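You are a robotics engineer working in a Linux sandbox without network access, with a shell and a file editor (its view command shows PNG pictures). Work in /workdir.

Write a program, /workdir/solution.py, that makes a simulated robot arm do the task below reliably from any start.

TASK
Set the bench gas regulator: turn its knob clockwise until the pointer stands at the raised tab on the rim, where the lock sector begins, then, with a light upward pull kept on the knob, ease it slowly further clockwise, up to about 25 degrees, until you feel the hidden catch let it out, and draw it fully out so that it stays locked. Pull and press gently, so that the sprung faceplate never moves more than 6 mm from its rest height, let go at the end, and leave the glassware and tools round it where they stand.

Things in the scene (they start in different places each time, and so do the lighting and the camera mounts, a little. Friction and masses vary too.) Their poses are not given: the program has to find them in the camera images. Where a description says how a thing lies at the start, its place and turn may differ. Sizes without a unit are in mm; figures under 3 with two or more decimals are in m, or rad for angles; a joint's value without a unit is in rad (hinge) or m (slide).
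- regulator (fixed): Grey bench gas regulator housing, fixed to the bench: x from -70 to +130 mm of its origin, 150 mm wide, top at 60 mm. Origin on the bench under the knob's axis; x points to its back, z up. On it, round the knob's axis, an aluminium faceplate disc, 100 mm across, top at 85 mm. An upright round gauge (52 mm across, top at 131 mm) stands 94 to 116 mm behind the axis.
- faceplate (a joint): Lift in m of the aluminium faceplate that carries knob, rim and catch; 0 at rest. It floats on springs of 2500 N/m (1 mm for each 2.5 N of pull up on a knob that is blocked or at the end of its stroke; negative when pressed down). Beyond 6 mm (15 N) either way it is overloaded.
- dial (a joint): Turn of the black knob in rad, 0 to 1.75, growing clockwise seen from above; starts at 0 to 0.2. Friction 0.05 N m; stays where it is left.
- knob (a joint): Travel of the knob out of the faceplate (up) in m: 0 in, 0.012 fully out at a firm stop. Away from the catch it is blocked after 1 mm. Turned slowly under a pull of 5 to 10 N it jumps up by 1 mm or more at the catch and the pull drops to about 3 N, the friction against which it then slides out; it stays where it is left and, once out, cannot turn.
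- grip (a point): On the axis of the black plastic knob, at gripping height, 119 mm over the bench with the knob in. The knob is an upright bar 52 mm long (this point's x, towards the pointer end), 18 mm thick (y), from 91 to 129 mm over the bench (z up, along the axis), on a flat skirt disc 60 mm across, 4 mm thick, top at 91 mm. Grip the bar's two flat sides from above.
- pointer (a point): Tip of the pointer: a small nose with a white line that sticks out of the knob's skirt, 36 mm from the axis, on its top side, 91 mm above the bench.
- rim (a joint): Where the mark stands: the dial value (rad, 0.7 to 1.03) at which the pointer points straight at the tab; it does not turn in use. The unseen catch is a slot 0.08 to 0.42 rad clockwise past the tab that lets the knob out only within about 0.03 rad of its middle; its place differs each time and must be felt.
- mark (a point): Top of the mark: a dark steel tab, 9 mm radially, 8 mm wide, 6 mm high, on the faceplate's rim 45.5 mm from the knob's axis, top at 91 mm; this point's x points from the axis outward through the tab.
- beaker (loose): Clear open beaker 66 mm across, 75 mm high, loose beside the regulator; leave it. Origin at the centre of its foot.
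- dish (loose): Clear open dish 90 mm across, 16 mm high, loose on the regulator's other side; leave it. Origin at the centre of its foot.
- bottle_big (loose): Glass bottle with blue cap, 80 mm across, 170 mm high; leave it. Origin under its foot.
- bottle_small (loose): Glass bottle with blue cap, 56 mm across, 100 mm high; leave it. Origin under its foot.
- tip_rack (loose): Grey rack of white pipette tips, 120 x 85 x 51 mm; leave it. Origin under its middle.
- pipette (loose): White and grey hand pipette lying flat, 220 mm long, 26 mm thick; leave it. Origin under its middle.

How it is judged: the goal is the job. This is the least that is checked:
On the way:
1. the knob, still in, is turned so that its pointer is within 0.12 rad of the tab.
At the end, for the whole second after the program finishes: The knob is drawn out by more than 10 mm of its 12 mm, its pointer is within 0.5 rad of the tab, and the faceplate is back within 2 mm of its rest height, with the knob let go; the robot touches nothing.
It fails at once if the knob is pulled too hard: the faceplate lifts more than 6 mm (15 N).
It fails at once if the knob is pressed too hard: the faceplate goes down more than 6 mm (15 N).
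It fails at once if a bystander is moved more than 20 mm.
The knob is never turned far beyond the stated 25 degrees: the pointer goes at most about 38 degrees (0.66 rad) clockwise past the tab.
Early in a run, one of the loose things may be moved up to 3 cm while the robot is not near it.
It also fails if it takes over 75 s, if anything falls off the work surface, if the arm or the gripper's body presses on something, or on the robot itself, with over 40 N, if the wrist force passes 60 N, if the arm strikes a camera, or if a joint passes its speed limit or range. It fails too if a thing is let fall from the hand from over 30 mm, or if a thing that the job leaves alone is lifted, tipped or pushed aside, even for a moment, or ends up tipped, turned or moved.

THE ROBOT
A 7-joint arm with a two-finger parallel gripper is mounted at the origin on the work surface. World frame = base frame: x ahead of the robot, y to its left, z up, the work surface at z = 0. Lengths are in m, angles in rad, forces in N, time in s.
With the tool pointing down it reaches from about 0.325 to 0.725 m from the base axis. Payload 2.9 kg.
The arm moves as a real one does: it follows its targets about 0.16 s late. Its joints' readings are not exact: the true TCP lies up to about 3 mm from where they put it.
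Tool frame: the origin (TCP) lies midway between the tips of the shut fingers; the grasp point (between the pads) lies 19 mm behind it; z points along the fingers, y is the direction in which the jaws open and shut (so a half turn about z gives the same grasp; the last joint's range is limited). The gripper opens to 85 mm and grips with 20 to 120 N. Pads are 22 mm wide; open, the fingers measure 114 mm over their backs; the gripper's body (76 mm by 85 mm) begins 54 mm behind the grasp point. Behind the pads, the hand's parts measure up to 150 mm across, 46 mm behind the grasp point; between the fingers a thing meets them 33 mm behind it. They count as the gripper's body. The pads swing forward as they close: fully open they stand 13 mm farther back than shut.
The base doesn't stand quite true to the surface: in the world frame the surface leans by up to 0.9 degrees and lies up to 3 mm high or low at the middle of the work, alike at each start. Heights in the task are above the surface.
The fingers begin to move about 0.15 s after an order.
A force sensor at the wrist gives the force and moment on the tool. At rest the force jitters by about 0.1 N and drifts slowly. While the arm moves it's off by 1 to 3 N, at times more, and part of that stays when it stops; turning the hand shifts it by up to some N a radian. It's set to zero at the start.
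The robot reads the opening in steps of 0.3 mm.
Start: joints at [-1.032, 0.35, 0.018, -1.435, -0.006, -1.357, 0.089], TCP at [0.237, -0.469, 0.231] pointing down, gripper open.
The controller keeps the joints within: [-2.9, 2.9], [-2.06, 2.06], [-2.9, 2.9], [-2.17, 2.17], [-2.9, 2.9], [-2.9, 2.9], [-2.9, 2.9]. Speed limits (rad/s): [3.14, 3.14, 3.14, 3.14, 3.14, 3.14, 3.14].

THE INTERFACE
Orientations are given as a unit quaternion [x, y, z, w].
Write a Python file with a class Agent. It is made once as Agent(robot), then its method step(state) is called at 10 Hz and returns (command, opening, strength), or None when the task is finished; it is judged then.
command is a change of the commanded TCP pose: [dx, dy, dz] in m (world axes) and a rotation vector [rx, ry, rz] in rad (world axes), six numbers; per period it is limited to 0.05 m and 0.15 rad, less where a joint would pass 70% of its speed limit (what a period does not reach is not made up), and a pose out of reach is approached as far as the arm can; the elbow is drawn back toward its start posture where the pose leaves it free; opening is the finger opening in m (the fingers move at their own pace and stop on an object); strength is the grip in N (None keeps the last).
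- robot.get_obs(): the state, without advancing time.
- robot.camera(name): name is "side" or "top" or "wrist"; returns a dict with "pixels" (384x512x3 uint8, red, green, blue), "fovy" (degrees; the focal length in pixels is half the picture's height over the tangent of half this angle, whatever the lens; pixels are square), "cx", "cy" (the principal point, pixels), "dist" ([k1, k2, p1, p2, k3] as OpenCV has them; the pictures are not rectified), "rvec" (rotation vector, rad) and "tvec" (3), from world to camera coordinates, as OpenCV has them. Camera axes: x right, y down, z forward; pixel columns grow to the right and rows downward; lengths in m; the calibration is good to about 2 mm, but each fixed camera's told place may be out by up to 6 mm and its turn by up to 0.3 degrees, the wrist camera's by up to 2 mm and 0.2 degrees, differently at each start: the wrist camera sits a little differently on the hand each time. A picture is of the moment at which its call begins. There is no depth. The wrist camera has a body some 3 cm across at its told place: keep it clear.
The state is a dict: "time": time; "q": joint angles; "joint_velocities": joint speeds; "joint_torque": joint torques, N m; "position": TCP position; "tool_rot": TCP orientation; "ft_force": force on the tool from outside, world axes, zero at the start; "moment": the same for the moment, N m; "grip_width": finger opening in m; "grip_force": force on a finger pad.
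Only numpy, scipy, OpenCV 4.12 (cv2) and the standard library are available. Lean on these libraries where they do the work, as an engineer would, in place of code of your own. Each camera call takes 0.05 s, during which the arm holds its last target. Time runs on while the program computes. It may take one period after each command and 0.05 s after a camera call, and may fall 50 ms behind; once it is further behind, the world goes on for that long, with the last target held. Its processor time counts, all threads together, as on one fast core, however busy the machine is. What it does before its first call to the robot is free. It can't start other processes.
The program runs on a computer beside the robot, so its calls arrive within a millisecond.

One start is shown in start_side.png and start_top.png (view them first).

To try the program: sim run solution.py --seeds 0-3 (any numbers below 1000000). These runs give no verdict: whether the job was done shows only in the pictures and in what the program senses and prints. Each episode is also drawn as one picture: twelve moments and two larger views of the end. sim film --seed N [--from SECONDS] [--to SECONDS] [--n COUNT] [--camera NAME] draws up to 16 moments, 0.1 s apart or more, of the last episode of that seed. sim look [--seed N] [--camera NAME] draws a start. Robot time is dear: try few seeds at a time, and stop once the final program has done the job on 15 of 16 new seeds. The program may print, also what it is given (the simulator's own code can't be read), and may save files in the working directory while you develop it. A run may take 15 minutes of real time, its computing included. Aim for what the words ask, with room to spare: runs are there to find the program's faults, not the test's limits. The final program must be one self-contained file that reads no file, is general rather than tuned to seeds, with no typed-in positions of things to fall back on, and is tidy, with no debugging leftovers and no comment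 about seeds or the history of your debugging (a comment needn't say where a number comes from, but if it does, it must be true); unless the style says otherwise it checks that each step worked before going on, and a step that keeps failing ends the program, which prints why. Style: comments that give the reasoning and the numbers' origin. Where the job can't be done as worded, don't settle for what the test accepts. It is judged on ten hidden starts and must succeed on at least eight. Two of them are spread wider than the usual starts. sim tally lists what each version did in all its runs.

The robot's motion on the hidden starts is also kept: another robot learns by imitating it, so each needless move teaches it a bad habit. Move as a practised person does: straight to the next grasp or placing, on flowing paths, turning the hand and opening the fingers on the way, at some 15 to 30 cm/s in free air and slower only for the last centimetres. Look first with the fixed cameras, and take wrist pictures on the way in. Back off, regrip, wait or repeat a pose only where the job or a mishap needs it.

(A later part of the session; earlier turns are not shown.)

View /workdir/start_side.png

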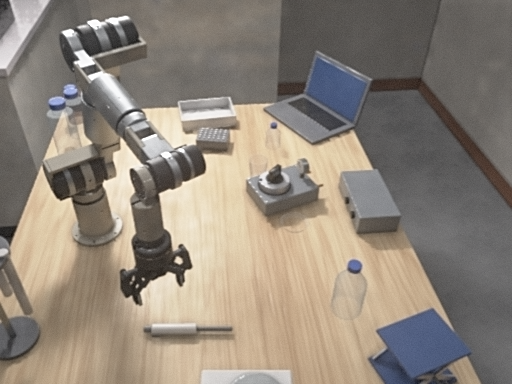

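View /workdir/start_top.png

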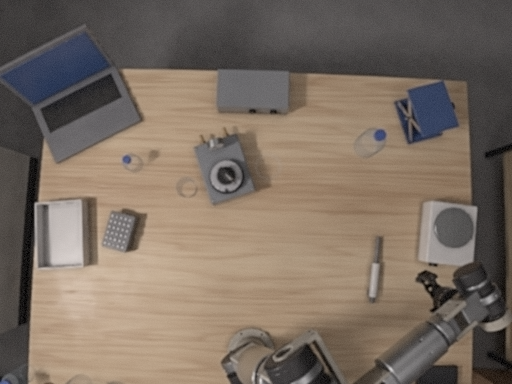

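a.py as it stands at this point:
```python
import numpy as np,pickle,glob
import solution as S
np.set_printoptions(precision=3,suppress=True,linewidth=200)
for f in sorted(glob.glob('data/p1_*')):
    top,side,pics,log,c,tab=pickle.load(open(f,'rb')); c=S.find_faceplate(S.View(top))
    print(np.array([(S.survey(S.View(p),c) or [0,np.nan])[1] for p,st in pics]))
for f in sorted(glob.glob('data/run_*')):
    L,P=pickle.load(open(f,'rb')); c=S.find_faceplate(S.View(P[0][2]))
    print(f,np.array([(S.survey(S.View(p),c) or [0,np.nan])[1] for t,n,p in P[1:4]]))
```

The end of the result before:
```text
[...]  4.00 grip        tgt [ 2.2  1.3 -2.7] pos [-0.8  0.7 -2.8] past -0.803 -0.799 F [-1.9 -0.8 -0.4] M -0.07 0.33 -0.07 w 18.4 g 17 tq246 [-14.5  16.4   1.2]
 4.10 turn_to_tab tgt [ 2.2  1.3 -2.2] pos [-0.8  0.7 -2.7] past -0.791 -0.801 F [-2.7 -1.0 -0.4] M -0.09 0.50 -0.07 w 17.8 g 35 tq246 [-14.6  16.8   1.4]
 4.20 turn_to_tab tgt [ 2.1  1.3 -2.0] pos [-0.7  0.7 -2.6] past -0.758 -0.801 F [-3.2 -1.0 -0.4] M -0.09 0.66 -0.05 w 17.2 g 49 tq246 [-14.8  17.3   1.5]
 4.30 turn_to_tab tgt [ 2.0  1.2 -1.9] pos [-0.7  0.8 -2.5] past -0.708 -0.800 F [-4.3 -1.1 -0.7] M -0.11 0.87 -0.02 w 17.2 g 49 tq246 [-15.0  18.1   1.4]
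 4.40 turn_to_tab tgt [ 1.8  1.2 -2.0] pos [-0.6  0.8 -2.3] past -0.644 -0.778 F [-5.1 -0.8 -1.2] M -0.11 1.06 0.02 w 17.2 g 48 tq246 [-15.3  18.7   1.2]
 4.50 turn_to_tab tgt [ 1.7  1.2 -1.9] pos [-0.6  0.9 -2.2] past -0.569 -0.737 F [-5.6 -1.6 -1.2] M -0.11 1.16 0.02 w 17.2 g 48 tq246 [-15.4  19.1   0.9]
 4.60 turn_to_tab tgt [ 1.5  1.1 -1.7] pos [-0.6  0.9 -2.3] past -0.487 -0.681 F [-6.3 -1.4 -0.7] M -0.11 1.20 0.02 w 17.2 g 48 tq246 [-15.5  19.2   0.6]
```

```bash
cd /workdir; cat solution.py; awk 'length>100{print FILENAME": "FNR}' solution.py; python3 -m pyflakes solution.py
```

```text
"""Set the bench gas regulator: turn the knob to the tab, feel for the catch, draw it out.

The top camera finds the faceplate. Wrist pictures taken on the way in give the knob's axis,
the pointer and the tab. Once the bar is gripped the hand's yaw is the knob's yaw, and the
hand's position is steered by the wrist force.

Lengths are in m, angles in rad, forces in N. Yaw is counter-clockwise seen from above, so
turning the knob clockwise lowers it.
"""
import contextlib

import cv2
import numpy as np
from scipy import interpolate, ndimage, optimize, stats
from scipy.spatial.transform import Rotation

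DT = 0.1
UP = np.array([0.0, 0.0, 1.0])

# The regulator, from the task's description. Heights other than PLATE_Z are over the faceplate.
PLATE_Z = 0.085
PLATE_R = 0.050
SKIRT_R, SKIRT_LOW, SKIRT_TOP = 0.030, 0.002, 0.006
BAR_TOP, BAR_THICK = 0.044, 0.018
TAB_R, TAB_WIDTH, TAB_HEIGHT = 0.0455, 0.008, 0.006
TURN_RANGE = (0.5, 1.03)    # pointer to tab: the tab at 0.7..1.03 less the dial's start, 0..0.2
STROKE = 0.012

# The grasp. The TCP is 19 mm ahead of the grasp point, which belongs 34 mm over the faceplate;
# 3 mm more keeps the finger tips 12 mm clear of the skirt.
GRASP_HEIGHT = 0.018
OPENING = 0.060             # 21 mm of room each side; the hand was seen to sway 7 mm on the drop
GRIP = 50.0                 # two pads hold the pull even at a friction coefficient of 0.1
MOUTH = 0.04                # this far over the grasp the finger tips are still 14 mm over the bar
HOVER = 0.09                # from this far over the grasp the fingers do not hide the tab

# The pull.
STIFFNESS = 2300.0          # N/m measured at the TCP: the 2500 N/m springs in series with the hand
PULL = 7.0                  # within the stated 5 to 10 N, under half the overload
PULL_TAUT = 6.0             # well over the sliding force, so the knob is against something firm
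PULL_SLACK = 5.0            # between PULL_TAUT and the sliding force, measured at 3 to 4 N
PULL_LIGHT = 2.0            # under the sliding force, so the knob stays where it is
PULL_LIMIT = 13.5           # 90% of the overload

# Sweeps for the catch as (where to, past the tab; rad/s). Its middle is 0.08 to 0.42 past the
# tab and 0.03 is allowed for our error. At 0.1 rad/s the hand coasts some 0.025 rad after the
# knob jumps at the slot's edge, which brings it near the middle. The later sweeps are retries.
SWEEPS = ((0.45, 0.1), (-0.03, 0.06), (0.47, 0.06))


class Failure(Exception):
    """A step did not work; the message says which and why."""


def wrap(angle):
    return (angle + np.pi) % (2 * np.pi) - np.pi


def heading(yaw):
    """Level unit vectors for any array of yaws."""
    yaw = np.asarray(yaw)
    return np.stack([np.cos(yaw), np.sin(yaw), np.zeros_like(yaw)], -1)


def pointing_down(yaw):
    return Rotation.from_euler("xz", [np.pi, yaw])


def smoothstep(u):
    u = np.clip(u, 0.0, 1.0)
    return u * u * (3 - 2 * u)


def limited(vector, length):
    return vector * min(1.0, length / max(np.linalg.norm(vector), 1e-12))


# ---------------------------------------------------------------------------------- seeing

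class View:
    """One calibrated picture that can be read at world points."""

    def __init__(self, shot):
        grey = cv2.cvtColor(shot["pixels"], cv2.COLOR_RGB2GRAY).astype(np.float32)
        # In the logarithm an edge has the same contrast in light and in shadow.
        self.image = np.log(grey + 10)
        self.focal = grey.shape[0] / 2 / np.tan(np.radians(shot["fovy"]) / 2)
        self.principal = np.array([shot["cx"], shot["cy"]])
        self.dist = shot["dist"]
        self.rot = Rotation.from_rotvec(shot["rvec"]).as_matrix()
        self.eye = -self.rot.T @ shot["tvec"]

    def read(self, points):
        """Log brightness at a 2-D array of world points.

        OpenCV's lens model is written out because cv2.projectPoints also works out Jacobians,
        which for a whole bench takes longer than a control period.
        """
        x, y, z = np.moveaxis((points - self.eye) @ self.rot.T, -1, 0)
        x, y = x / z, y / z
        k1, k2, p1, p2, k3 = self.dist
        r2 = x * x + y * y
        radial = 1 + r2 * (k1 + r2 * (k2 + r2 * k3))
        u = x * radial + 2 * p1 * x * y + p2 * (r2 + 2 * x * x)
        v = y * radial + 2 * p2 * x * y + p1 * (r2 + 2 * y * y)
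        pixels = np.stack([u, v], -1) * self.focal + self.principal
        return cv2.remap(self.image, pixels.astype(np.float32), None, cv2.INTER_LINEAR,
                         borderMode=cv2.BORDER_REPLICATE)


def find_faceplate(view):
    """Centre of the faceplate's top in the top picture, or None.

    The arm's whole reach is mapped at the faceplate's height and matched against a dark disc
    in a bright ring, with a thin dark gap between that and the grey housing.
    """
    cell, half = 0.002, 28
    x, y = np.meshgrid(np.arange(0.25, 0.80, cell), np.arange(-0.55, 0.55, cell), indexing="ij")
    bench = view.read(np.stack([x, y, np.full_like(x, PLATE_Z)], -1))
    r = np.hypot(*np.mgrid[-half:half + 1, -half:half + 1]) * cell
    pattern = np.select([r < SKIRT_R, r < PLATE_R - 0.001, r < PLATE_R + 0.004], [0, 1, 0.1], 0.5)
    pattern = cv2.GaussianBlur(pattern.astype(np.float32), (0, 0), 1)
    score = cv2.matchTemplate(bench, pattern, cv2.TM_CCOEFF_NORMED)
    _, best, _, (j, i) = cv2.minMaxLoc(score)
    # It scored over 0.7 in sample pictures. The limit is lenient: wrist pictures check the find.
    if best < 0.5:
        return None
    return np.array([x[i + half, j + half], y[i + half, j + half], PLATE_Z])


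def fit_faceplate(view, centre):
    """Refine the centre in a wrist picture from the edges of faceplate and skirt, or None.

    The circles' known sizes give the distance, so the height is measured too.
    """
    out = heading(np.linspace(0, 2 * np.pi, 90, endpoint=False))
    # Triangulating sample pictures put the visible edges 1.0 and 0.7 mm inside the stated radii.
    radius = np.repeat([PLATE_R - 0.001, SKIRT_R - 0.0007], len(out))
    outward = np.vstack([out, out])
    brightens = np.repeat([-1.0, 1.0], len(out))    # going outward across the edge
    for reach in (0.012, 0.003):                    # first the top camera's error, then our own
        # On the camera's side the skirt's outline is its lower edge, elsewhere its upper one.
        near = out @ (view.eye - centre) > SKIRT_R
        height = np.r_[np.zeros(len(out)), np.where(near, SKIRT_LOW, SKIRT_TOP)]
        offsets = np.arange(-reach, reach, 0.00025)
        points = (centre + height[:, None, None] * UP
                  + (radius[:, None] + offsets)[..., None] * outward[:, None])
        slope = ndimage.gaussian_filter1d(view.read(points), 2, axis=1, order=1, mode="nearest")
        rays = points[np.arange(len(points)), (slope * brightens[:, None]).argmax(1)] - view.eye

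        def misfit(c):
            hits = view.eye + rays * ((c[2] + height - view.eye[2]) / rays[:, 2])[:, None]
            return np.linalg.norm(hits[:, :2] - c[:2], axis=1) - radius

        # Robust losses drop the spokes that hit the bar, the tab or a finger.
        for loss in ("soft_l1", "cauchy"):
            centre = optimize.least_squares(misfit, centre, loss=loss, f_scale=0.0005,
                                            x_scale=0.001, ftol=1e-4, gtol=None, max_nfev=20).x
    on_edge = np.mean(np.abs(misfit(centre)) < 0.001)
    return centre if on_edge > 0.55 and abs(centre[2] - PLATE_Z) < 0.015 else None


def find_pointer(view, centre):
    """Yaw of the white line along the pointer's half of the bar's top, or None."""
    along = np.linspace(0.008, 0.022, 24)
    across = np.arange(-0.006, 0.00601, 0.0005)

    def strips(yaws):
        points = (centre + BAR_TOP * UP
                  + along[:, None, None] * heading(yaws)[:, None, None]
                  + across[:, None] * heading(yaws + np.pi / 2)[:, None, None])
        return view.read(points.reshape(len(yaws), -1, 3)).reshape(points.shape[:3])

    yaws = np.arange(0, 2 * np.pi, 0.05)
    all_round = strips(yaws)
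    # The line is brighter than the black 2.5 mm to either side of it, all the way along.
    ridge = (all_round[..., 5:-5] - np.maximum(all_round[..., :-10], all_round[..., 10:])).mean(1)
    best, place = np.unravel_index(ridge.argmax(), ridge.shape)
    if ridge[best, place] < 0.25:
        return None
    # The slope of the line's middle across the strip is the rest of the angle. Unlike its place,
    # the slope does not depend on the centre being right.
    window = slice(place, place + 11)
    light = np.exp(all_round[best, :, window])
    light = np.maximum(light - light.mean(1, keepdims=True), 1e-6)
    middle = light @ across[window] / light.sum(1)
    return yaws[best] + np.arctan(np.polyfit(along, middle, 1)[0])


def find_tab(view, centre, yaws):
    """Yaw, among evenly spaced `yaws`, of the dark notch that the tab makes in the ring, or None."""
    half = TAB_WIDTH / 2 / TAB_R
    radii = TAB_R + np.linspace(-0.003, 0.002, 6)

    def ring(shift):
        # At half the tab's height its outline is centred whichever way it is seen from.
        points = centre + TAB_HEIGHT / 2 * UP + radii[:, None, None] * heading(yaws + shift)
        return view.read(points).mean(0)

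    inside = np.mean([ring(s * half) for s in (-0.7, -0.35, 0, 0.35, 0.7)], 0)
    left, right = ring(1.7 * half), ring(-1.7 * half)
    # Bright on both sides tells the tab from the edge of a shadow or of the bar.
    depth = np.minimum(left, right) - inside
    if depth.max() < 0.08:
        return None
    weight = np.maximum(depth - 0.6 * depth.max(), 0)
    turn = wrap(yaws - yaws[depth.argmax()])
    return yaws[depth.argmax()] + np.average(turn, weights=weight * (np.abs(turn) < 2 * half))


def survey(view, centre):
    """(centre, pointer's yaw, tab's yaw) from one wrist picture, or None unless all are seen."""
    centre = fit_faceplate(view, centre)
    pointer = None if centre is None else find_pointer(view, centre)
    if pointer is None:
        return None
    turns = np.arange(TURN_RANGE[0] - 0.15, TURN_RANGE[1] + 0.15, 0.005)
    tab = find_tab(view, centre, pointer - turns)
    return None if tab is None else (centre, pointer, tab)


def agreed(surveys):
    """Mean of the largest group of surveys that agree, or None unless there are at least two."""
    def close(a, b):
        return (np.linalg.norm(a[0] - b[0]) < 0.006
                and abs(wrap(a[1] - b[1])) < 0.1 and abs(wrap(a[2] - b[2])) < 0.05)

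    group = max(([b for b in surveys if close(a, b)] for a in surveys), key=len, default=[])
    if len(group) < 2:
        return None
    centres, pointers, tabs = zip(*group)
    return np.mean(centres, 0), stats.circmean(pointers), stats.circmean(tabs)


# ---------------------------------------------------------------------------------- moving

def grasp_yaw(pointer, near):
    """Of the two hand yaws that lay the pads along the bar, the one closer to `near`."""
    return near + wrap(2 * (pointer - near)) / 2


class Path:
    """One curve from `start`, level at first, that ends in a straight drop on to `grasp`.

    It keeps its height until a few cm from the knob's axis, so it clears the 170 mm bottle and
    the gauge wherever they stand.
    """

    def __init__(self, start, grasp):
        corner = np.r_[grasp[:2], max(start[2], grasp[2] + HOVER)]
        controls = [grasp + MOUTH * UP, corner, 0.75 * corner + 0.25 * start, start]
        curve = interpolate.BPoly(np.array(controls)[:, None], [0, 1])(np.linspace(0, 1, 80))
        self.points = np.vstack([grasp, curve])
        self.to_go = np.r_[0, np.cumsum(np.linalg.norm(np.diff(self.points, axis=0), axis=1))]
        self.length = self.to_go[-1]

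    def point(self, to_go):
        return np.array([np.interp(to_go, self.to_go, column) for column in self.points.T])


class Agent:
    """The job is one generator that yields a command per period."""

    def __init__(self, robot):
        self.robot = robot
        self.opening = OPENING
        self.job = self.run()

    def step(self, state):
        self.state = state
        self.position = np.asarray(state["position"])
        self.rotation = Rotation.from_quat(state["tool_rot"])
        x_axis = self.rotation.apply([1, 0, 0])
        self.yaw = np.arctan2(x_axis[1], x_axis[0])
        return next(self.job, None)

    def run(self):
        self.target, self.target_yaw, self.target_rotation = self.position, self.yaw, self.rotation
        try:
            yield from self.locate()
            yield from self.take_hold()
            yield from self.turn_to_tab()
            yield from self.unlock()
            yield from self.let_go()
            print("Done: the knob is fully out and let go.")
        except Failure as failure:
            print(f"Stopped: {failure}.")
            if self.opening < OPENING:
                with contextlib.suppress(Failure):
                    yield from self.withdraw()

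    # ------------------------------------------------------------------------ commands

    def command(self, position, yaw):
        """Take the target to this pose, tool pointing down.

        The turn is kept under the controller's 0.15 rad a period: what it cut off would be lost
        from our record of the target.
        """
        yaw = self.target_yaw + np.clip(yaw - self.target_yaw, -0.14, 0.14)
        rotation = pointing_down(yaw)
        change = np.r_[position - self.target, (rotation * self.target_rotation.inv()).as_rotvec()]
        self.target, self.target_yaw, self.target_rotation = position, yaw, rotation
        return change, self.opening, GRIP

    def hold(self):
        return self.command(self.target, self.target_yaw)

    def comply(self, pull, yaw):
        """With the bar in hand: turn to `yaw`, keep up `pull` and give way sideways.

        The height is aimed at where the springs would give the wanted pull, reckoned from the
        measured height. Integrating the force's error instead would wind up while a joint
        sticks and overshoot when it breaks free. A sliding knob is led by under 2 mm, so it
        meets its stop gently.
        """
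        if abs(self.pull) > PULL_LIMIT:
            raise Failure(f"the pull on the knob reached {self.pull:.1f} N")
        height = self.position[2] + (pull - self.pull) / STIFFNESS
        rise = np.clip(0.7 * (height - self.target[2]), -0.0015, 0.0015)
        # Sideways the knob is rigid; a low gain suffices to centre the hand on its axis.
        slide = limited(3e-5 * self.force[:2], 0.001)
        return self.command(self.target + np.r_[slide, rise], yaw)

    # ------------------------------------------------------------------------ what the hand feels

    @property
    def force(self):
        return self.state["ft_force"] - self.force_zero

    @property
    def pull(self):
        return -self.force[2]

    @property
    def travel(self):
        """How far the knob is out: the hand's rise less the stretch of the springs."""
        return self.position[2] - self.pull / STIFFNESS - self.knob_in_height

    @property
    def past_tab(self):
        return wrap(self.tab_yaw - self.yaw)

    # ------------------------------------------------------------------------ steps

    def locate(self):
        """A first place and yaw for the grasp from the top camera."""
        for _ in range(3):
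            view = View(self.robot.camera("top"))
            self.centre = find_faceplate(view)
            if self.centre is not None:
                break
            yield self.hold()
        else:
            raise Failure("the faceplate is not to be seen in the top picture")
        # The last joint is at mid-range when the hand's yaw is the arm's bearing; starting half
        # the turn (about 1.1 rad in all) ahead of that keeps it far from its limits.
        self.bar_yaw = np.arctan2(self.centre[1], self.centre[0]) + 0.55
        # The pointer is too small to see from here, but it lies a known range short of the tab.
        tab = find_tab(view, self.centre, np.arange(0, 2 * np.pi, 0.02))
        if tab is not None:
            self.bar_yaw = grasp_yaw(tab + np.mean(TURN_RANGE), self.bar_yaw)

    def take_hold(self):
        for _ in range(3):
            try:
                yield from self.reach()
                yield from self.grip()
                return
            except Failure as failure:
                print(f"No hold: {failure}.")
                yield from self.withdraw()
        raise Failure("three tries at gripping the knob failed")

    def reach(self):
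        """Sweep in and down astride the bar, correcting the aim from wrist pictures on the way."""
        start, start_yaw = self.target, self.target_yaw
        aim, aim_yaw = self.centre + GRASP_HEIGHT * UP, self.bar_yaw
        length = to_go = Path(start, aim).length
        # Slower on a short way with a big turn, so that the turn (1.1 rad/s) is done on arrival.
        cruise = np.clip(1.1 * (length - HOVER) / max(abs(aim_yaw - start_yaw), 0.1), 0.15, 0.28)
        stations = [0.21, 0.16, 0.11]   # distances from the grasp at which to take a picture
        surveys, result, spare_pictures = [], None, 5
        speed, trim, free_force = 0.0, np.zeros(3), self.state["ft_force"][2]
        for _ in range(120):
            due = bool(stations) and np.linalg.norm(self.position - aim) < stations[0]
            if due or (not stations and result is None):
                if due:
                    stations.pop(0)
                elif (spare_pictures := spare_pictures - 1) < 0:
                    raise Failure("the wrist pictures do not agree on knob, pointer and tab")
                seen = survey(View(self.robot.camera("wrist")), self.centre)
                if seen is not None:
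                    surveys.append(seen)
                    result = agreed(surveys)
                    self.centre, pointer, tab = result or seen
                    self.bar_yaw = grasp_yaw(pointer, self.bar_yaw)
                    self.tab_yaw = self.bar_yaw - wrap(pointer - tab)   # hand's yaw at the tab

            # Corrections are blended in, so that the path stays smooth.
            goal = self.centre + GRASP_HEIGHT * UP
            aim = aim + 0.5 * (goal - aim)
            aim_yaw += np.clip(0.5 * (self.bar_yaw - aim_yaw), -0.07, 0.07)

            # The hand stops short only if the pictures are in doubt or it is not yet turned.
            aligned = abs(self.target_yaw - self.bar_yaw) < 0.1
            floor = HOVER if result is None else 0.0 if aligned else MOUTH
            speed = min(speed + 0.5 * DT, cruise, 0.025 + 1.7 * to_go)  # speed up, cruise, brake
            to_go = min(to_go, max(to_go - speed * DT, floor))

            # The hand settles some mm beside its target. That is trimmed out in the last 2 cm,
            # when the sway from braking has passed.
            height = self.position[2] - goal[2]
            if height < 0.02:
                trim[:2] = limited(trim[:2] + 0.2 * (goal - self.position)[:2], 0.006)
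            if height > MOUTH:
                free_force = self.state["ft_force"][2]
            elif self.state["ft_force"][2] - free_force > 6:    # twice the sensor's error in motion
                raise Failure("the fingers met something on the way down")
            # The last 4 mm pass while the fingers are getting under way.
            if to_go == 0 and np.linalg.norm(self.position - goal) < 0.004:
                return
            turned = smoothstep((length - to_go) / max(length - HOVER, 0.001))
            yield self.command(Path(start, aim).point(to_go) + trim,
                               start_yaw + (aim_yaw - start_yaw) * turned)
        raise Failure("the hand did not arrive at the knob")

    def grip(self):
        # The fingers need 0.4 s to come near the bar: time to take the force sensor's zero.
        self.opening = BAR_THICK + 0.004
        readings = []
        for _ in range(3):
            readings.append(self.state["ft_force"])
            yield self.hold()
        self.force_zero = np.mean(readings, 0)
        # At their full pace the pads' edges would strike a slightly skewed bar and jerk the
        # wrist round, so the last millimetres are closed one at a time.
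        for gap in (0.002, 0.001, 0.0, -0.001):
            self.opening = BAR_THICK + gap
            yield self.hold()
        self.opening = 0.0
        for _ in range(15):
            if self.state["grip_force"] > 0.6 * GRIP:
                break
            yield self.hold()
        width = self.state["grip_width"]
        if self.state["grip_force"] < 0.6 * GRIP or abs(width - BAR_THICK) > 0.003:
            raise Failure(f"the fingers stopped at {width * 1000:.0f} mm, not on the bar's sides")
        self.knob_in_height = self.position[2] - self.pull / STIFFNESS

    def turn_to_tab(self):
        """The light pull starts the joints upward against their friction, ready for the search."""
        start = self.target_yaw
        count = int(abs(start - self.tab_yaw) / (0.6 * DT)) + 1     # 0.6 rad/s on average
        for k in range(1, count + 15):
            yield self.comply(PULL_LIGHT, start + (self.tab_yaw - start) * smoothstep(k / count))
            if k >= count and abs(self.past_tab) < 0.06:    # and the lag makes up the rest
                return
        raise Failure("the knob would not turn to the tab")

    def unlock(self):
        """Pull and ease the knob on until the catch lets it out; then draw it to its stop."""
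        for end, rate in SWEEPS:
            # Every jump is tried by pulling; if the knob is still blocked the sweep goes on.
            for _ in range(6):
                if (yield from self.pull_taut()):
                    return
                if not (yield from self.feel_for_catch(end, rate)):
                    break
        raise Failure("no catch was felt within 25 degrees past the tab")

    def pull_taut(self):
        """Pull until the knob is against something firm. True if that is the end of its stroke."""
        for _ in range(80):
            if self.pull > PULL_TAUT:
                # Blocked, the knob has 1 mm. A margin of 1 mm allows 2.3 N of error in the force.
                if self.travel > STROKE - 0.001:
                    return True
                if self.travel < 0.0025:
                    return False
            yield self.comply(PULL, self.target_yaw)
        raise Failure(f"the knob stuck {self.travel * 1000:.1f} mm out")

    def feel_for_catch(self, end, rate):
        """Turn under pull towards `end`. True if the knob jumps on the way."""
        end_yaw, blocked = self.tab_yaw - end, self.travel
        periods_at_end = 0
        while periods_at_end < 3:   # the hand's lag
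            yaw = self.target_yaw + np.clip(end_yaw - self.target_yaw, -rate * DT, rate * DT)
            periods_at_end += abs(yaw - end_yaw) < 1e-6
            # The turn moves the whole arm a little, and while a joint sticks the hand creeps up.
            # Asking for less by more than the excess frees that joint sooner.
            yield self.comply(PULL - 1.5 * np.clip(self.pull - PULL, 0, 3), yaw)
            if self.pull < PULL_SLACK or self.travel > blocked + 0.0012:
                return True
        return False

    def let_go(self):
        """Ease the pull first, so that the faceplate does not snap back."""
        for _ in range(25):
            if self.pull < 4:       # the rest goes while the fingers are getting under way
                break
            yield self.comply(0.0, self.target_yaw)
        if self.travel < STROKE - 0.0015:
            raise Failure("the knob slid back in")
        yield from self.withdraw()

    def withdraw(self):
        """Open the fingers and rise straight up to the hovering height."""
        self.opening = OPENING
        for _ in range(15):
            if self.state["grip_width"] > BAR_THICK + 0.003 and self.state["grip_force"] < 5:
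                break
            yield self.hold()
        else:
            raise Failure("the fingers did not open")
        start = self.target
        rise = max(self.centre[2] + GRASP_HEIGHT + HOVER - start[2], 0.0)
        for k in range(1, 10):      # seven periods of motion and two for the lag
            yield self.command(start + rise * smoothstep(k / 7) * UP, self.target_yaw)
solution.py: 191
```

```bash
cd /workdir; python3 - <<'E'
s=open('solution.py').read()
def rep(a,b):
    global s
    assert a in s,a
    s=s.replace(a,b)
a=s.index("\n    def strips(yaws):"); b=s.index("    # The line is brighter")
s=s[:a]+'''    yaws = np.arange(0, 2 * np.pi, 0.05)
    points = (centre + BAR_TOP * UP
              + along[:, None, None] * heading(yaws)[:, None, None]
              + across[:, None] * heading(yaws + np.pi / 2)[:, None, None])
    strips = view.read(points.reshape(len(yaws), -1, 3)).reshape(points.shape[:3])
'''+s[b:].replace("all_round","strips")
rep('"""Yaw, among evenly spaced `yaws`, of the dark notch that the tab makes in the ring, or None."""','"""Yaw, within the evenly spaced `yaws`, of the tab\'s dark notch in the ring, or None."""')
rep("too small to see from here","too small to measure from here")
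open('solution.py','w').write(s)
open('s2.py','w').write(s.replace("(0.012, 0.003)","(0.018, 0.007, 0.003)"))
E
cat > a.py <<'E'
import numpy as np,pickle,glob,time,cv2
import solution as S, s2
P=np.random.rand(275*550,3)+1;t=time.process_time();cv2.projectPoints(P,np.zeros(3),np.zeros(3),np.eye(3),np.zeros(5));print('projectPoints',time.process_time()-t)
for M in (S,s2):
  for d in (.01,.014,.018,.022):
    ok=bad=n=0;t=time.process_time()
    for f in sorted(glob.glob('data/run_*')):
        L,P=pickle.load(open(f,'rb')); c=S.find_faceplate(S.View(P[0][2]))
        for _,_,p in P[1:4]:
            v=M.View(p); r=S.survey(v,c)
            for a in np.arange(0,6.28,.785):
                q=M.survey(v,np.r_[r[0][:2],.085]+d*S.heading(a)); n+=1
                if q: 
                    g=np.linalg.norm(q[0]-r[0])<.002; ok+=g; bad+=not g
    print(M.__name__,d,ok,bad,n,round((time.process_time()-t)/n,3))
E
OMP_NUM_THREADS=1 OPENBLAS_NUM_THREADS=1 python3 a.py
```

```text
projectPoints 0.04450802300000001
solution 0.01 192 0 192 0.011
solution 0.014 144 1 192 0.011
solution 0.018 1 1 192 0.008
solution 0.022 0 0 192 0.008
s2 0.01 192 0 192 0.013
s2 0.014 191 0 192 0.014
s2 0.018 189 0 192 0.014
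s2 0.022 29 2 192 0.012
```

```bash
cd /workdir; python3 - <<'E'
s=open('solution.py').read()
def rep(a,b):
    global s
    assert a in s,a
    s=s.replace(a,b)
rep("    for reach in (0.012, 0.003):                    # first the top camera's error, then our own","    for reach in (0.018, 0.007, 0.003):             # the top camera can be out by over 12 mm")
a=s.index("        self.focal = "); b=s.index("def find_faceplate")
s=s[:a]+'''        focal = grey.shape[0] / 2 / np.tan(np.radians(shot["fovy"]) / 2)
        matrix = np.array([[focal, 0, shot["cx"]], [0, focal, shot["cy"]], [0, 0, 1]])
        self.calibration = shot["rvec"], shot["tvec"], matrix, shot["dist"]
        self.eye = -Rotation.from_rotvec(shot["rvec"]).inv().apply(shot["tvec"])

    def read(self, points):
        """Log brightness at a 2-D array of world points."""
        pixels = cv2.projectPoints(points.reshape(-1, 3), *self.calibration)[0]
        pixels = pixels.reshape(*points.shape[:2], 2).astype(np.float32)
        return cv2.remap(self.image, pixels, None, cv2.INTER_LINEAR, borderMode=cv2.BORDER_REPLICATE)


'''+s[b:]
rep("cv2.remap(self.image, pixels, None, cv2.INTER_LINEAR, borderMode=cv2.BORDER_REPLICATE)","cv2.remap(self.image, pixels, None, cv2.INTER_LINEAR,\n                         borderMode=cv2.BORDER_REPLICATE)")
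rep("np.linspace(0.008, 0.022, 24)","np.linspace(0.008, 0.022, 18)")
rep("# the top camera can be out by over 12 mm","# the top camera may be out by some 12 mm")
open('solution.py','w').write(s)
E
cat > a.py <<'E'
import numpy as np,pickle,glob,time
import solution as S
for f in sorted(glob.glob('data/run_*')):
    L,P=pickle.load(open(f,'rb')); t=time.process_time(); c=S.find_faceplate(S.View(P[0][2])); t1=time.process_time()
    r=[S.survey(S.View(p),c) for _,_,p in P[1:4]]
    print(np.round([q[1:] for q in r],3).ravel(),round(t1-t,3),round((time.process_time()-t1)/3,3))
E
OMP_NUM_THREADS=1 OPENBLAS_NUM_THREADS=1 python3 a.py; sim run solution.py --seeds 113-116 | grep -v drawn
```

```text
[3.228 2.523 3.239 2.542 3.236 2.534] 0.057 0.03
[3.35  2.439 3.354 2.436 3.348 2.448] 0.039 0.028
[3.519 2.786 3.516 2.781 3.527 2.797] 0.037 0.03
[3.522 2.677 3.522 2.67  3.526 2.683] 0.04 0.03
[3.451 2.61  3.448 2.611 3.447 2.624] 0.038 0.027
[3.295 2.534 3.303 2.532 3.312 2.532] 0.036 0.028
[3.677 2.982 3.675 2.975 3.681 2.992] 0.037 0.029
[3.998 3.279 4.006 3.285 4.    3.276] 0.037 0.03
seed 113: ran (14.95 s, 0.05 s of it while the program computed)
  peaks (forces smoothed over 0.04 s; joint_speed as a share of its limit): {'wrist_N': 10.12, 'joint_speed': 0.28}
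  printed:
    Done: the knob is fully out and let go.
seed 114: ran (15.3 s)
  peaks (forces smoothed over 0.04 s; joint_speed as a share of its limit): {'wrist_N': 10.65, 'joint_speed': 0.29}
  printed:
    Done: the knob is fully out and let go.
seed 115: ran (13.2 s)
  peaks (forces smoothed over 0.04 s; joint_speed as a share of its limit): {'wrist_N': 9.14, 'joint_speed': 0.25}
  printed:
    Done: the knob is fully out and let go.
seed 116: ran (16.6 s)
  peaks (forces smoothed over 0.04 s; joint_speed as a share of its limit): {'wrist_N': 8.35, 'joint_speed': 0.42}
  printed:
    Done: the knob is fully out and let go.
4 run
```

View /workdir/pics/film_20_114.png

```bash
cd /workdir; ls -t pics | head -5; sim run solution.py --seeds 127-132 | grep -v drawn
```

```text
The path /workdir/pics/film_20_114.png does not exist. Please provide a valid path.
```

```text
film_27_116.png
film_27_115.png
film_27_114.png
film_27_113.png
film_23_6.png
seed 127: ran (17.9 s)
  peaks (forces smoothed over 0.04 s; joint_speed as a share of its limit): {'wrist_N': 10.32, 'joint_speed': 0.27}
  printed:
    Done: the knob is fully out and let go.
seed 128: ran (15.2 s)
  peaks (forces smoothed over 0.04 s; joint_speed as a share of its limit): {'wrist_N': 10.14, 'joint_speed': 0.25}
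  printed:
    Done: the knob is fully out and let go.
seed 129: ran (13.5 s)
  peaks (forces smoothed over 0.04 s; joint_speed as a share of its limit): {'wrist_N': 8.37, 'joint_speed': 0.26}
  printed:
    Done: the knob is fully out and let go.
seed 130: ran (13.9 s)
  peaks (forces smoothed over 0.04 s; joint_speed as a share of its limit): {'wrist_N': 10.43, 'joint_speed': 0.27}
  printed:
    Done: the knob is fully out and let go.
seed 131: ran (16.4 s)
  peaks (forces smoothed over 0.04 s; joint_speed as a share of its limit): {'wrist_N': 9.63, 'joint_speed': 0.24}
  printed:
    Done: the knob is fully out and let go.
seed 132: ran (15.0 s)
  peaks (forces smoothed over 0.04 s; joint_speed as a share of its limit): {'wrist_N': 9.55, 'joint_speed': 0.31}
  printed:
    Done: the knob is fully out and let go.
6 run
```

View /workdir/pics/film_27_114.png

```bash
cd /workdir; sim run solution.py --seeds 52001-52006 | grep -v drawn; python3 - <<'E'
import cv2,glob,os,numpy as np
F=sorted(glob.glob('pics/film_*'),key=os.path.getmtime)[-16:]; print(F)
T=[cv2.imread(f)[675:] for f in F]
W=[cv2.resize(t[100:340,190:430],(400,400)) for t in T]
cv2.imwrite('m.png',np.vstack([np.hstack(W[i:i+4]) for i in range(0,16,4)]))
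D=[]
for f in F:
    im=cv2.imread(f); D.append(cv2.resize(np.hstack([im[:225,:300],im[450:675,900:]]),None,fx=.85,fy=.85))
cv2.imwrite('m2.png',np.vstack([np.hstack(D[i:i+4]) for i in range(0,16,4)]))
E
sim tally
```

View /workdir/m.png

View /workdir/m2.png

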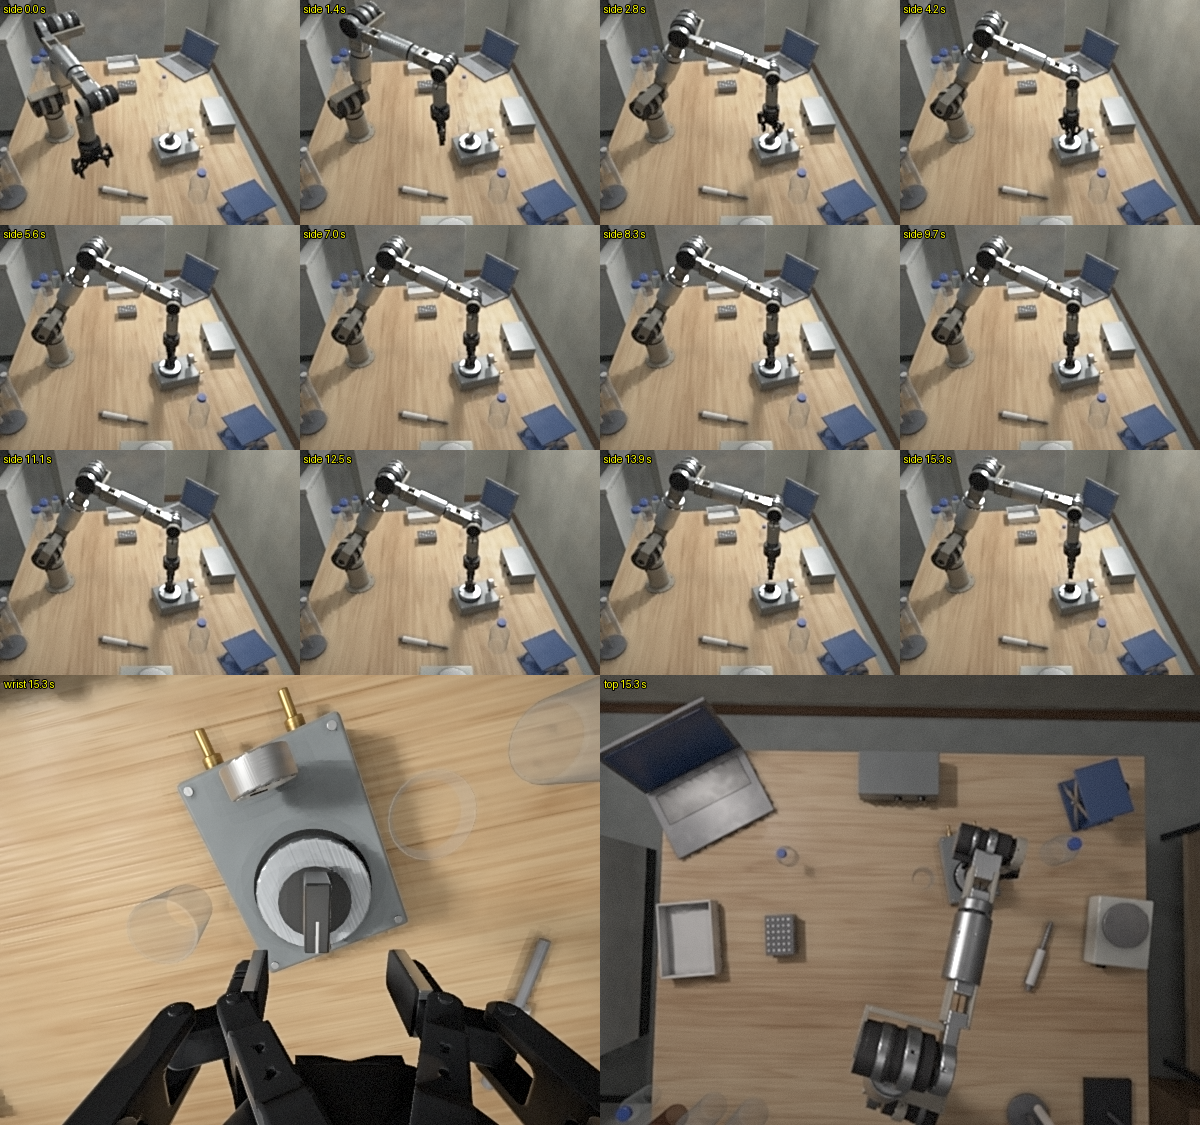

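```text
seed 52001: ran (17.15 s, 0.05 s of it while the program computed)
  peaks (forces smoothed over 0.04 s; joint_speed as a share of its limit): {'wrist_N': 9.77, 'joint_speed': 0.25}
  printed:
    Done: the knob is fully out and let go.
seed 52002: ran (13.55 s, 0.05 s of it while the program computed)
  peaks (forces smoothed over 0.04 s; joint_speed as a share of its limit): {'wrist_N': 8.23, 'joint_speed': 0.24}
  printed:
    Done: the knob is fully out and let go.
seed 52003: ran (16.56 s, 0.06 s of it while the program computed)
  peaks (forces smoothed over 0.04 s; joint_speed as a share of its limit): {'wrist_N': 8.76, 'joint_speed': 0.38}
  printed:
    Done: the knob is fully out and let go.
seed 52004: ran (19.77 s, 0.07 s of it while the program computed)
  peaks (forces smoothed over 0.04 s; joint_speed as a share of its limit): {'wrist_N': 9.96, 'joint_speed': 0.25}
  printed:
    Done: the knob is fully out and let go.
seed 52005: ran (16.8 s)
  peaks (forces smoothed over 0.04 s; joint_speed as a share of its limit): {'wrist_N': 10.52, 'joint_speed': 0.23}
  printed:
    Done: the knob is fully out and let go.
seed 52006: ran (16.5 s)
  peaks (forces smoothed over 0.04 s; joint_speed as a share of its limit): {'wrist_N': 9.59, 'joint_speed': 0.4}
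  printed:
    Done: the knob is fully out and let go.
6 run
['pics/film_27_113.png', 'pics/film_27_114.png', 'pics/film_27_115.png', 'pics/film_27_116.png', 'pics/film_33_127.png', 'pics/film_33_128.png', 'pics/film_33_129.png', 'pics/film_33_130.png', 'pics/film_33_131.png', 'pics/film_33_132.png', 'pics/film_39_52001.png', 'pics/film_39_52002.png', 'pics/film_39_52003.png', 'pics/film_39_52004.png', 'pics/film_39_52005.png', 'pics/film_39_52006.png']
version 1, probe0.py: 4 runs, on seeds 0-3; peak wrist force 0 N, highest fall 0 mm, largest shift of a thing to be left alone 0 mm
version 2, probe1.py: 4 runs, on seeds 0-3; peak wrist force 1 N, highest fall 0 mm, largest shift of a thing to be left alone 0 mm
version 3, dev.py: 2 runs, on seeds 0-1; peak wrist force 12 N, highest fall 0 mm, largest shift of a thing to be left alone 0 mm
version 4, dev.py: 4 runs, on seeds 2-5; peak wrist force 12 N, highest fall 0 mm, largest shift of a thing to be left alone 0 mm
version 5, dev.py: 5 runs, on seeds 3-7; peak wrist force 11 N, highest fall 0 mm, largest shift of a thing to be left alone 0 mm
version 6, dev.py: 1 runs, on seeds 6; peak wrist force 8 N, highest fall 0 mm, largest shift of a thing to be left alone 0 mm
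version 7, dev.py: 1 runs, on seeds 5; peak wrist force 10 N, highest fall 0 mm, largest shift of a thing to be left alone 0 mm
version 8, dev.py: 1 runs, on seeds 6; peak wrist force 10 N, highest fall 0 mm, largest shift of a thing to be left alone 0 mm
version 9, dev.py: 1 runs, on seeds 6; peak wrist force 9 N, highest fall 0 mm, largest shift of a thing to be left alone 0 mm
version 10, solution.py as it stands: 16 runs, on seeds 113-116,127-132,52001-52006; peak wrist force 11 N, highest fall 0 mm, largest shift of a thing to be left alone 0 mm
```

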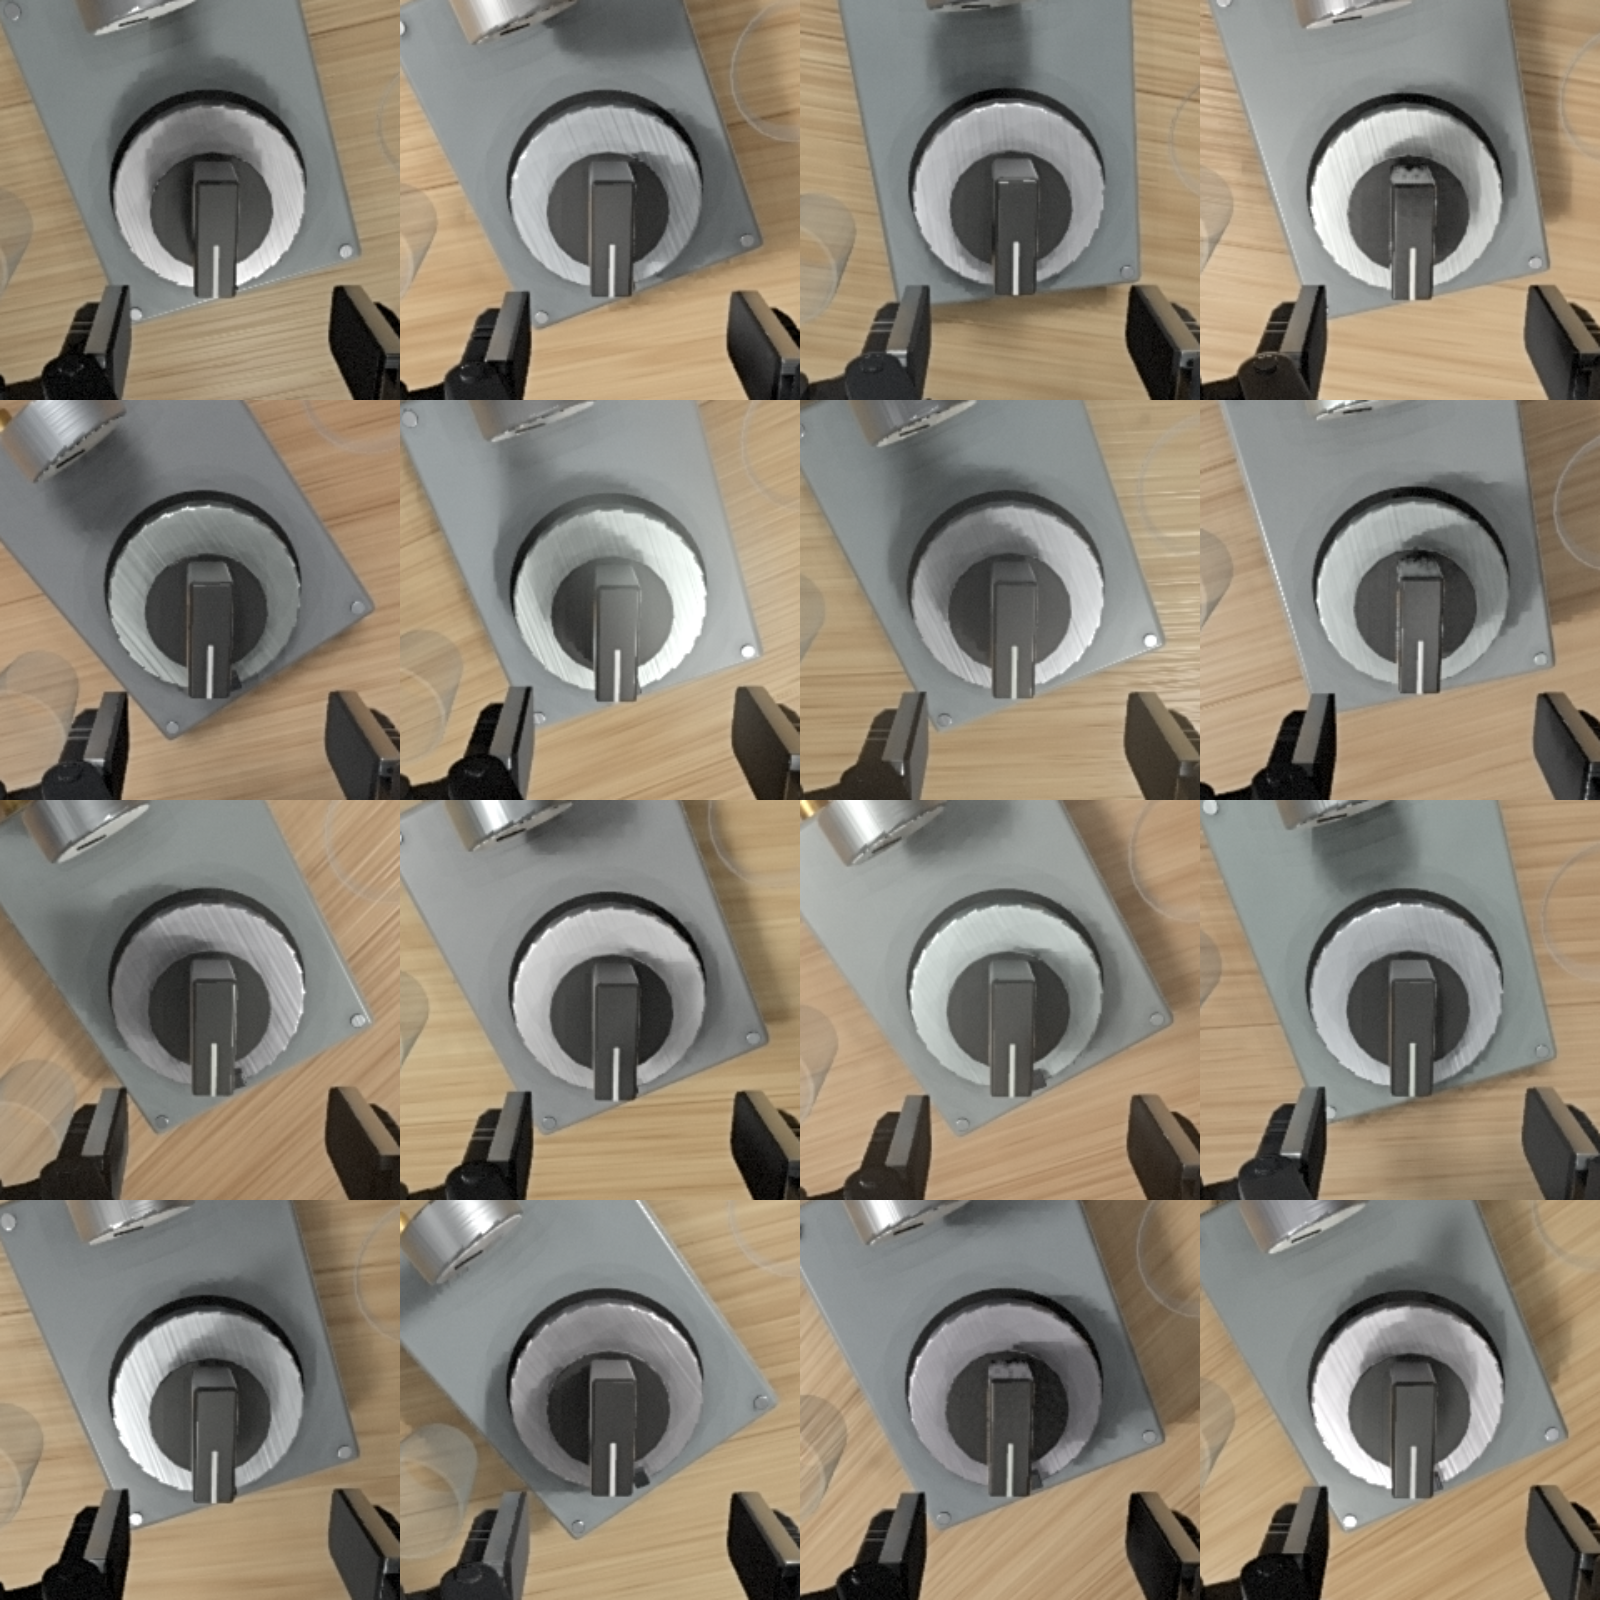

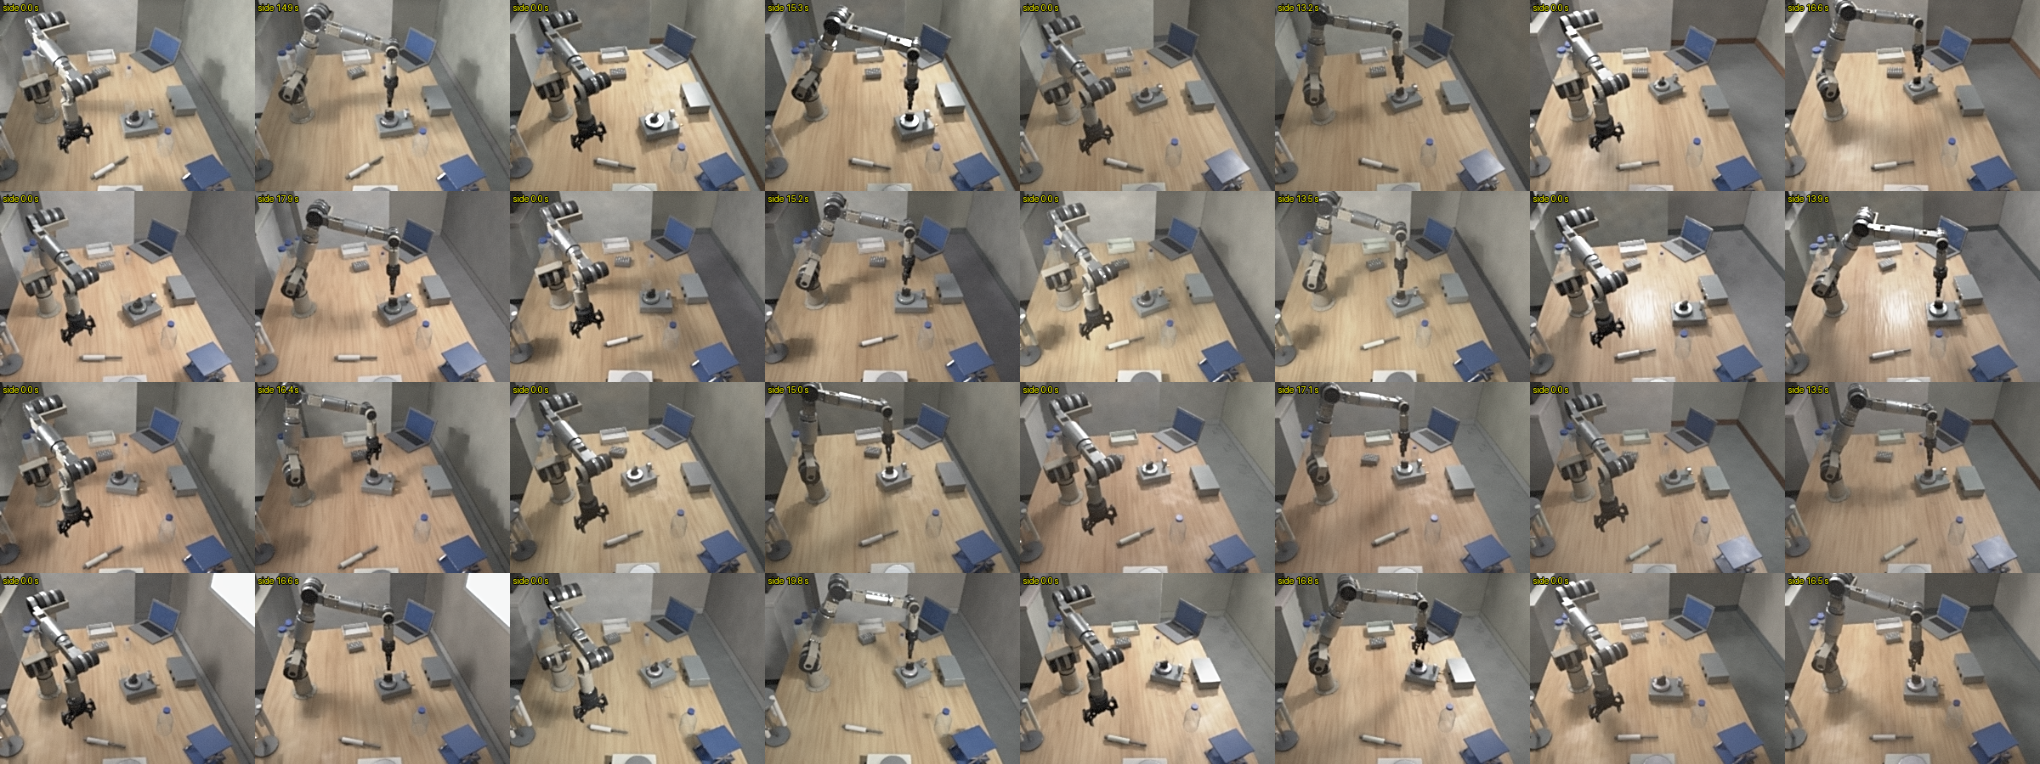

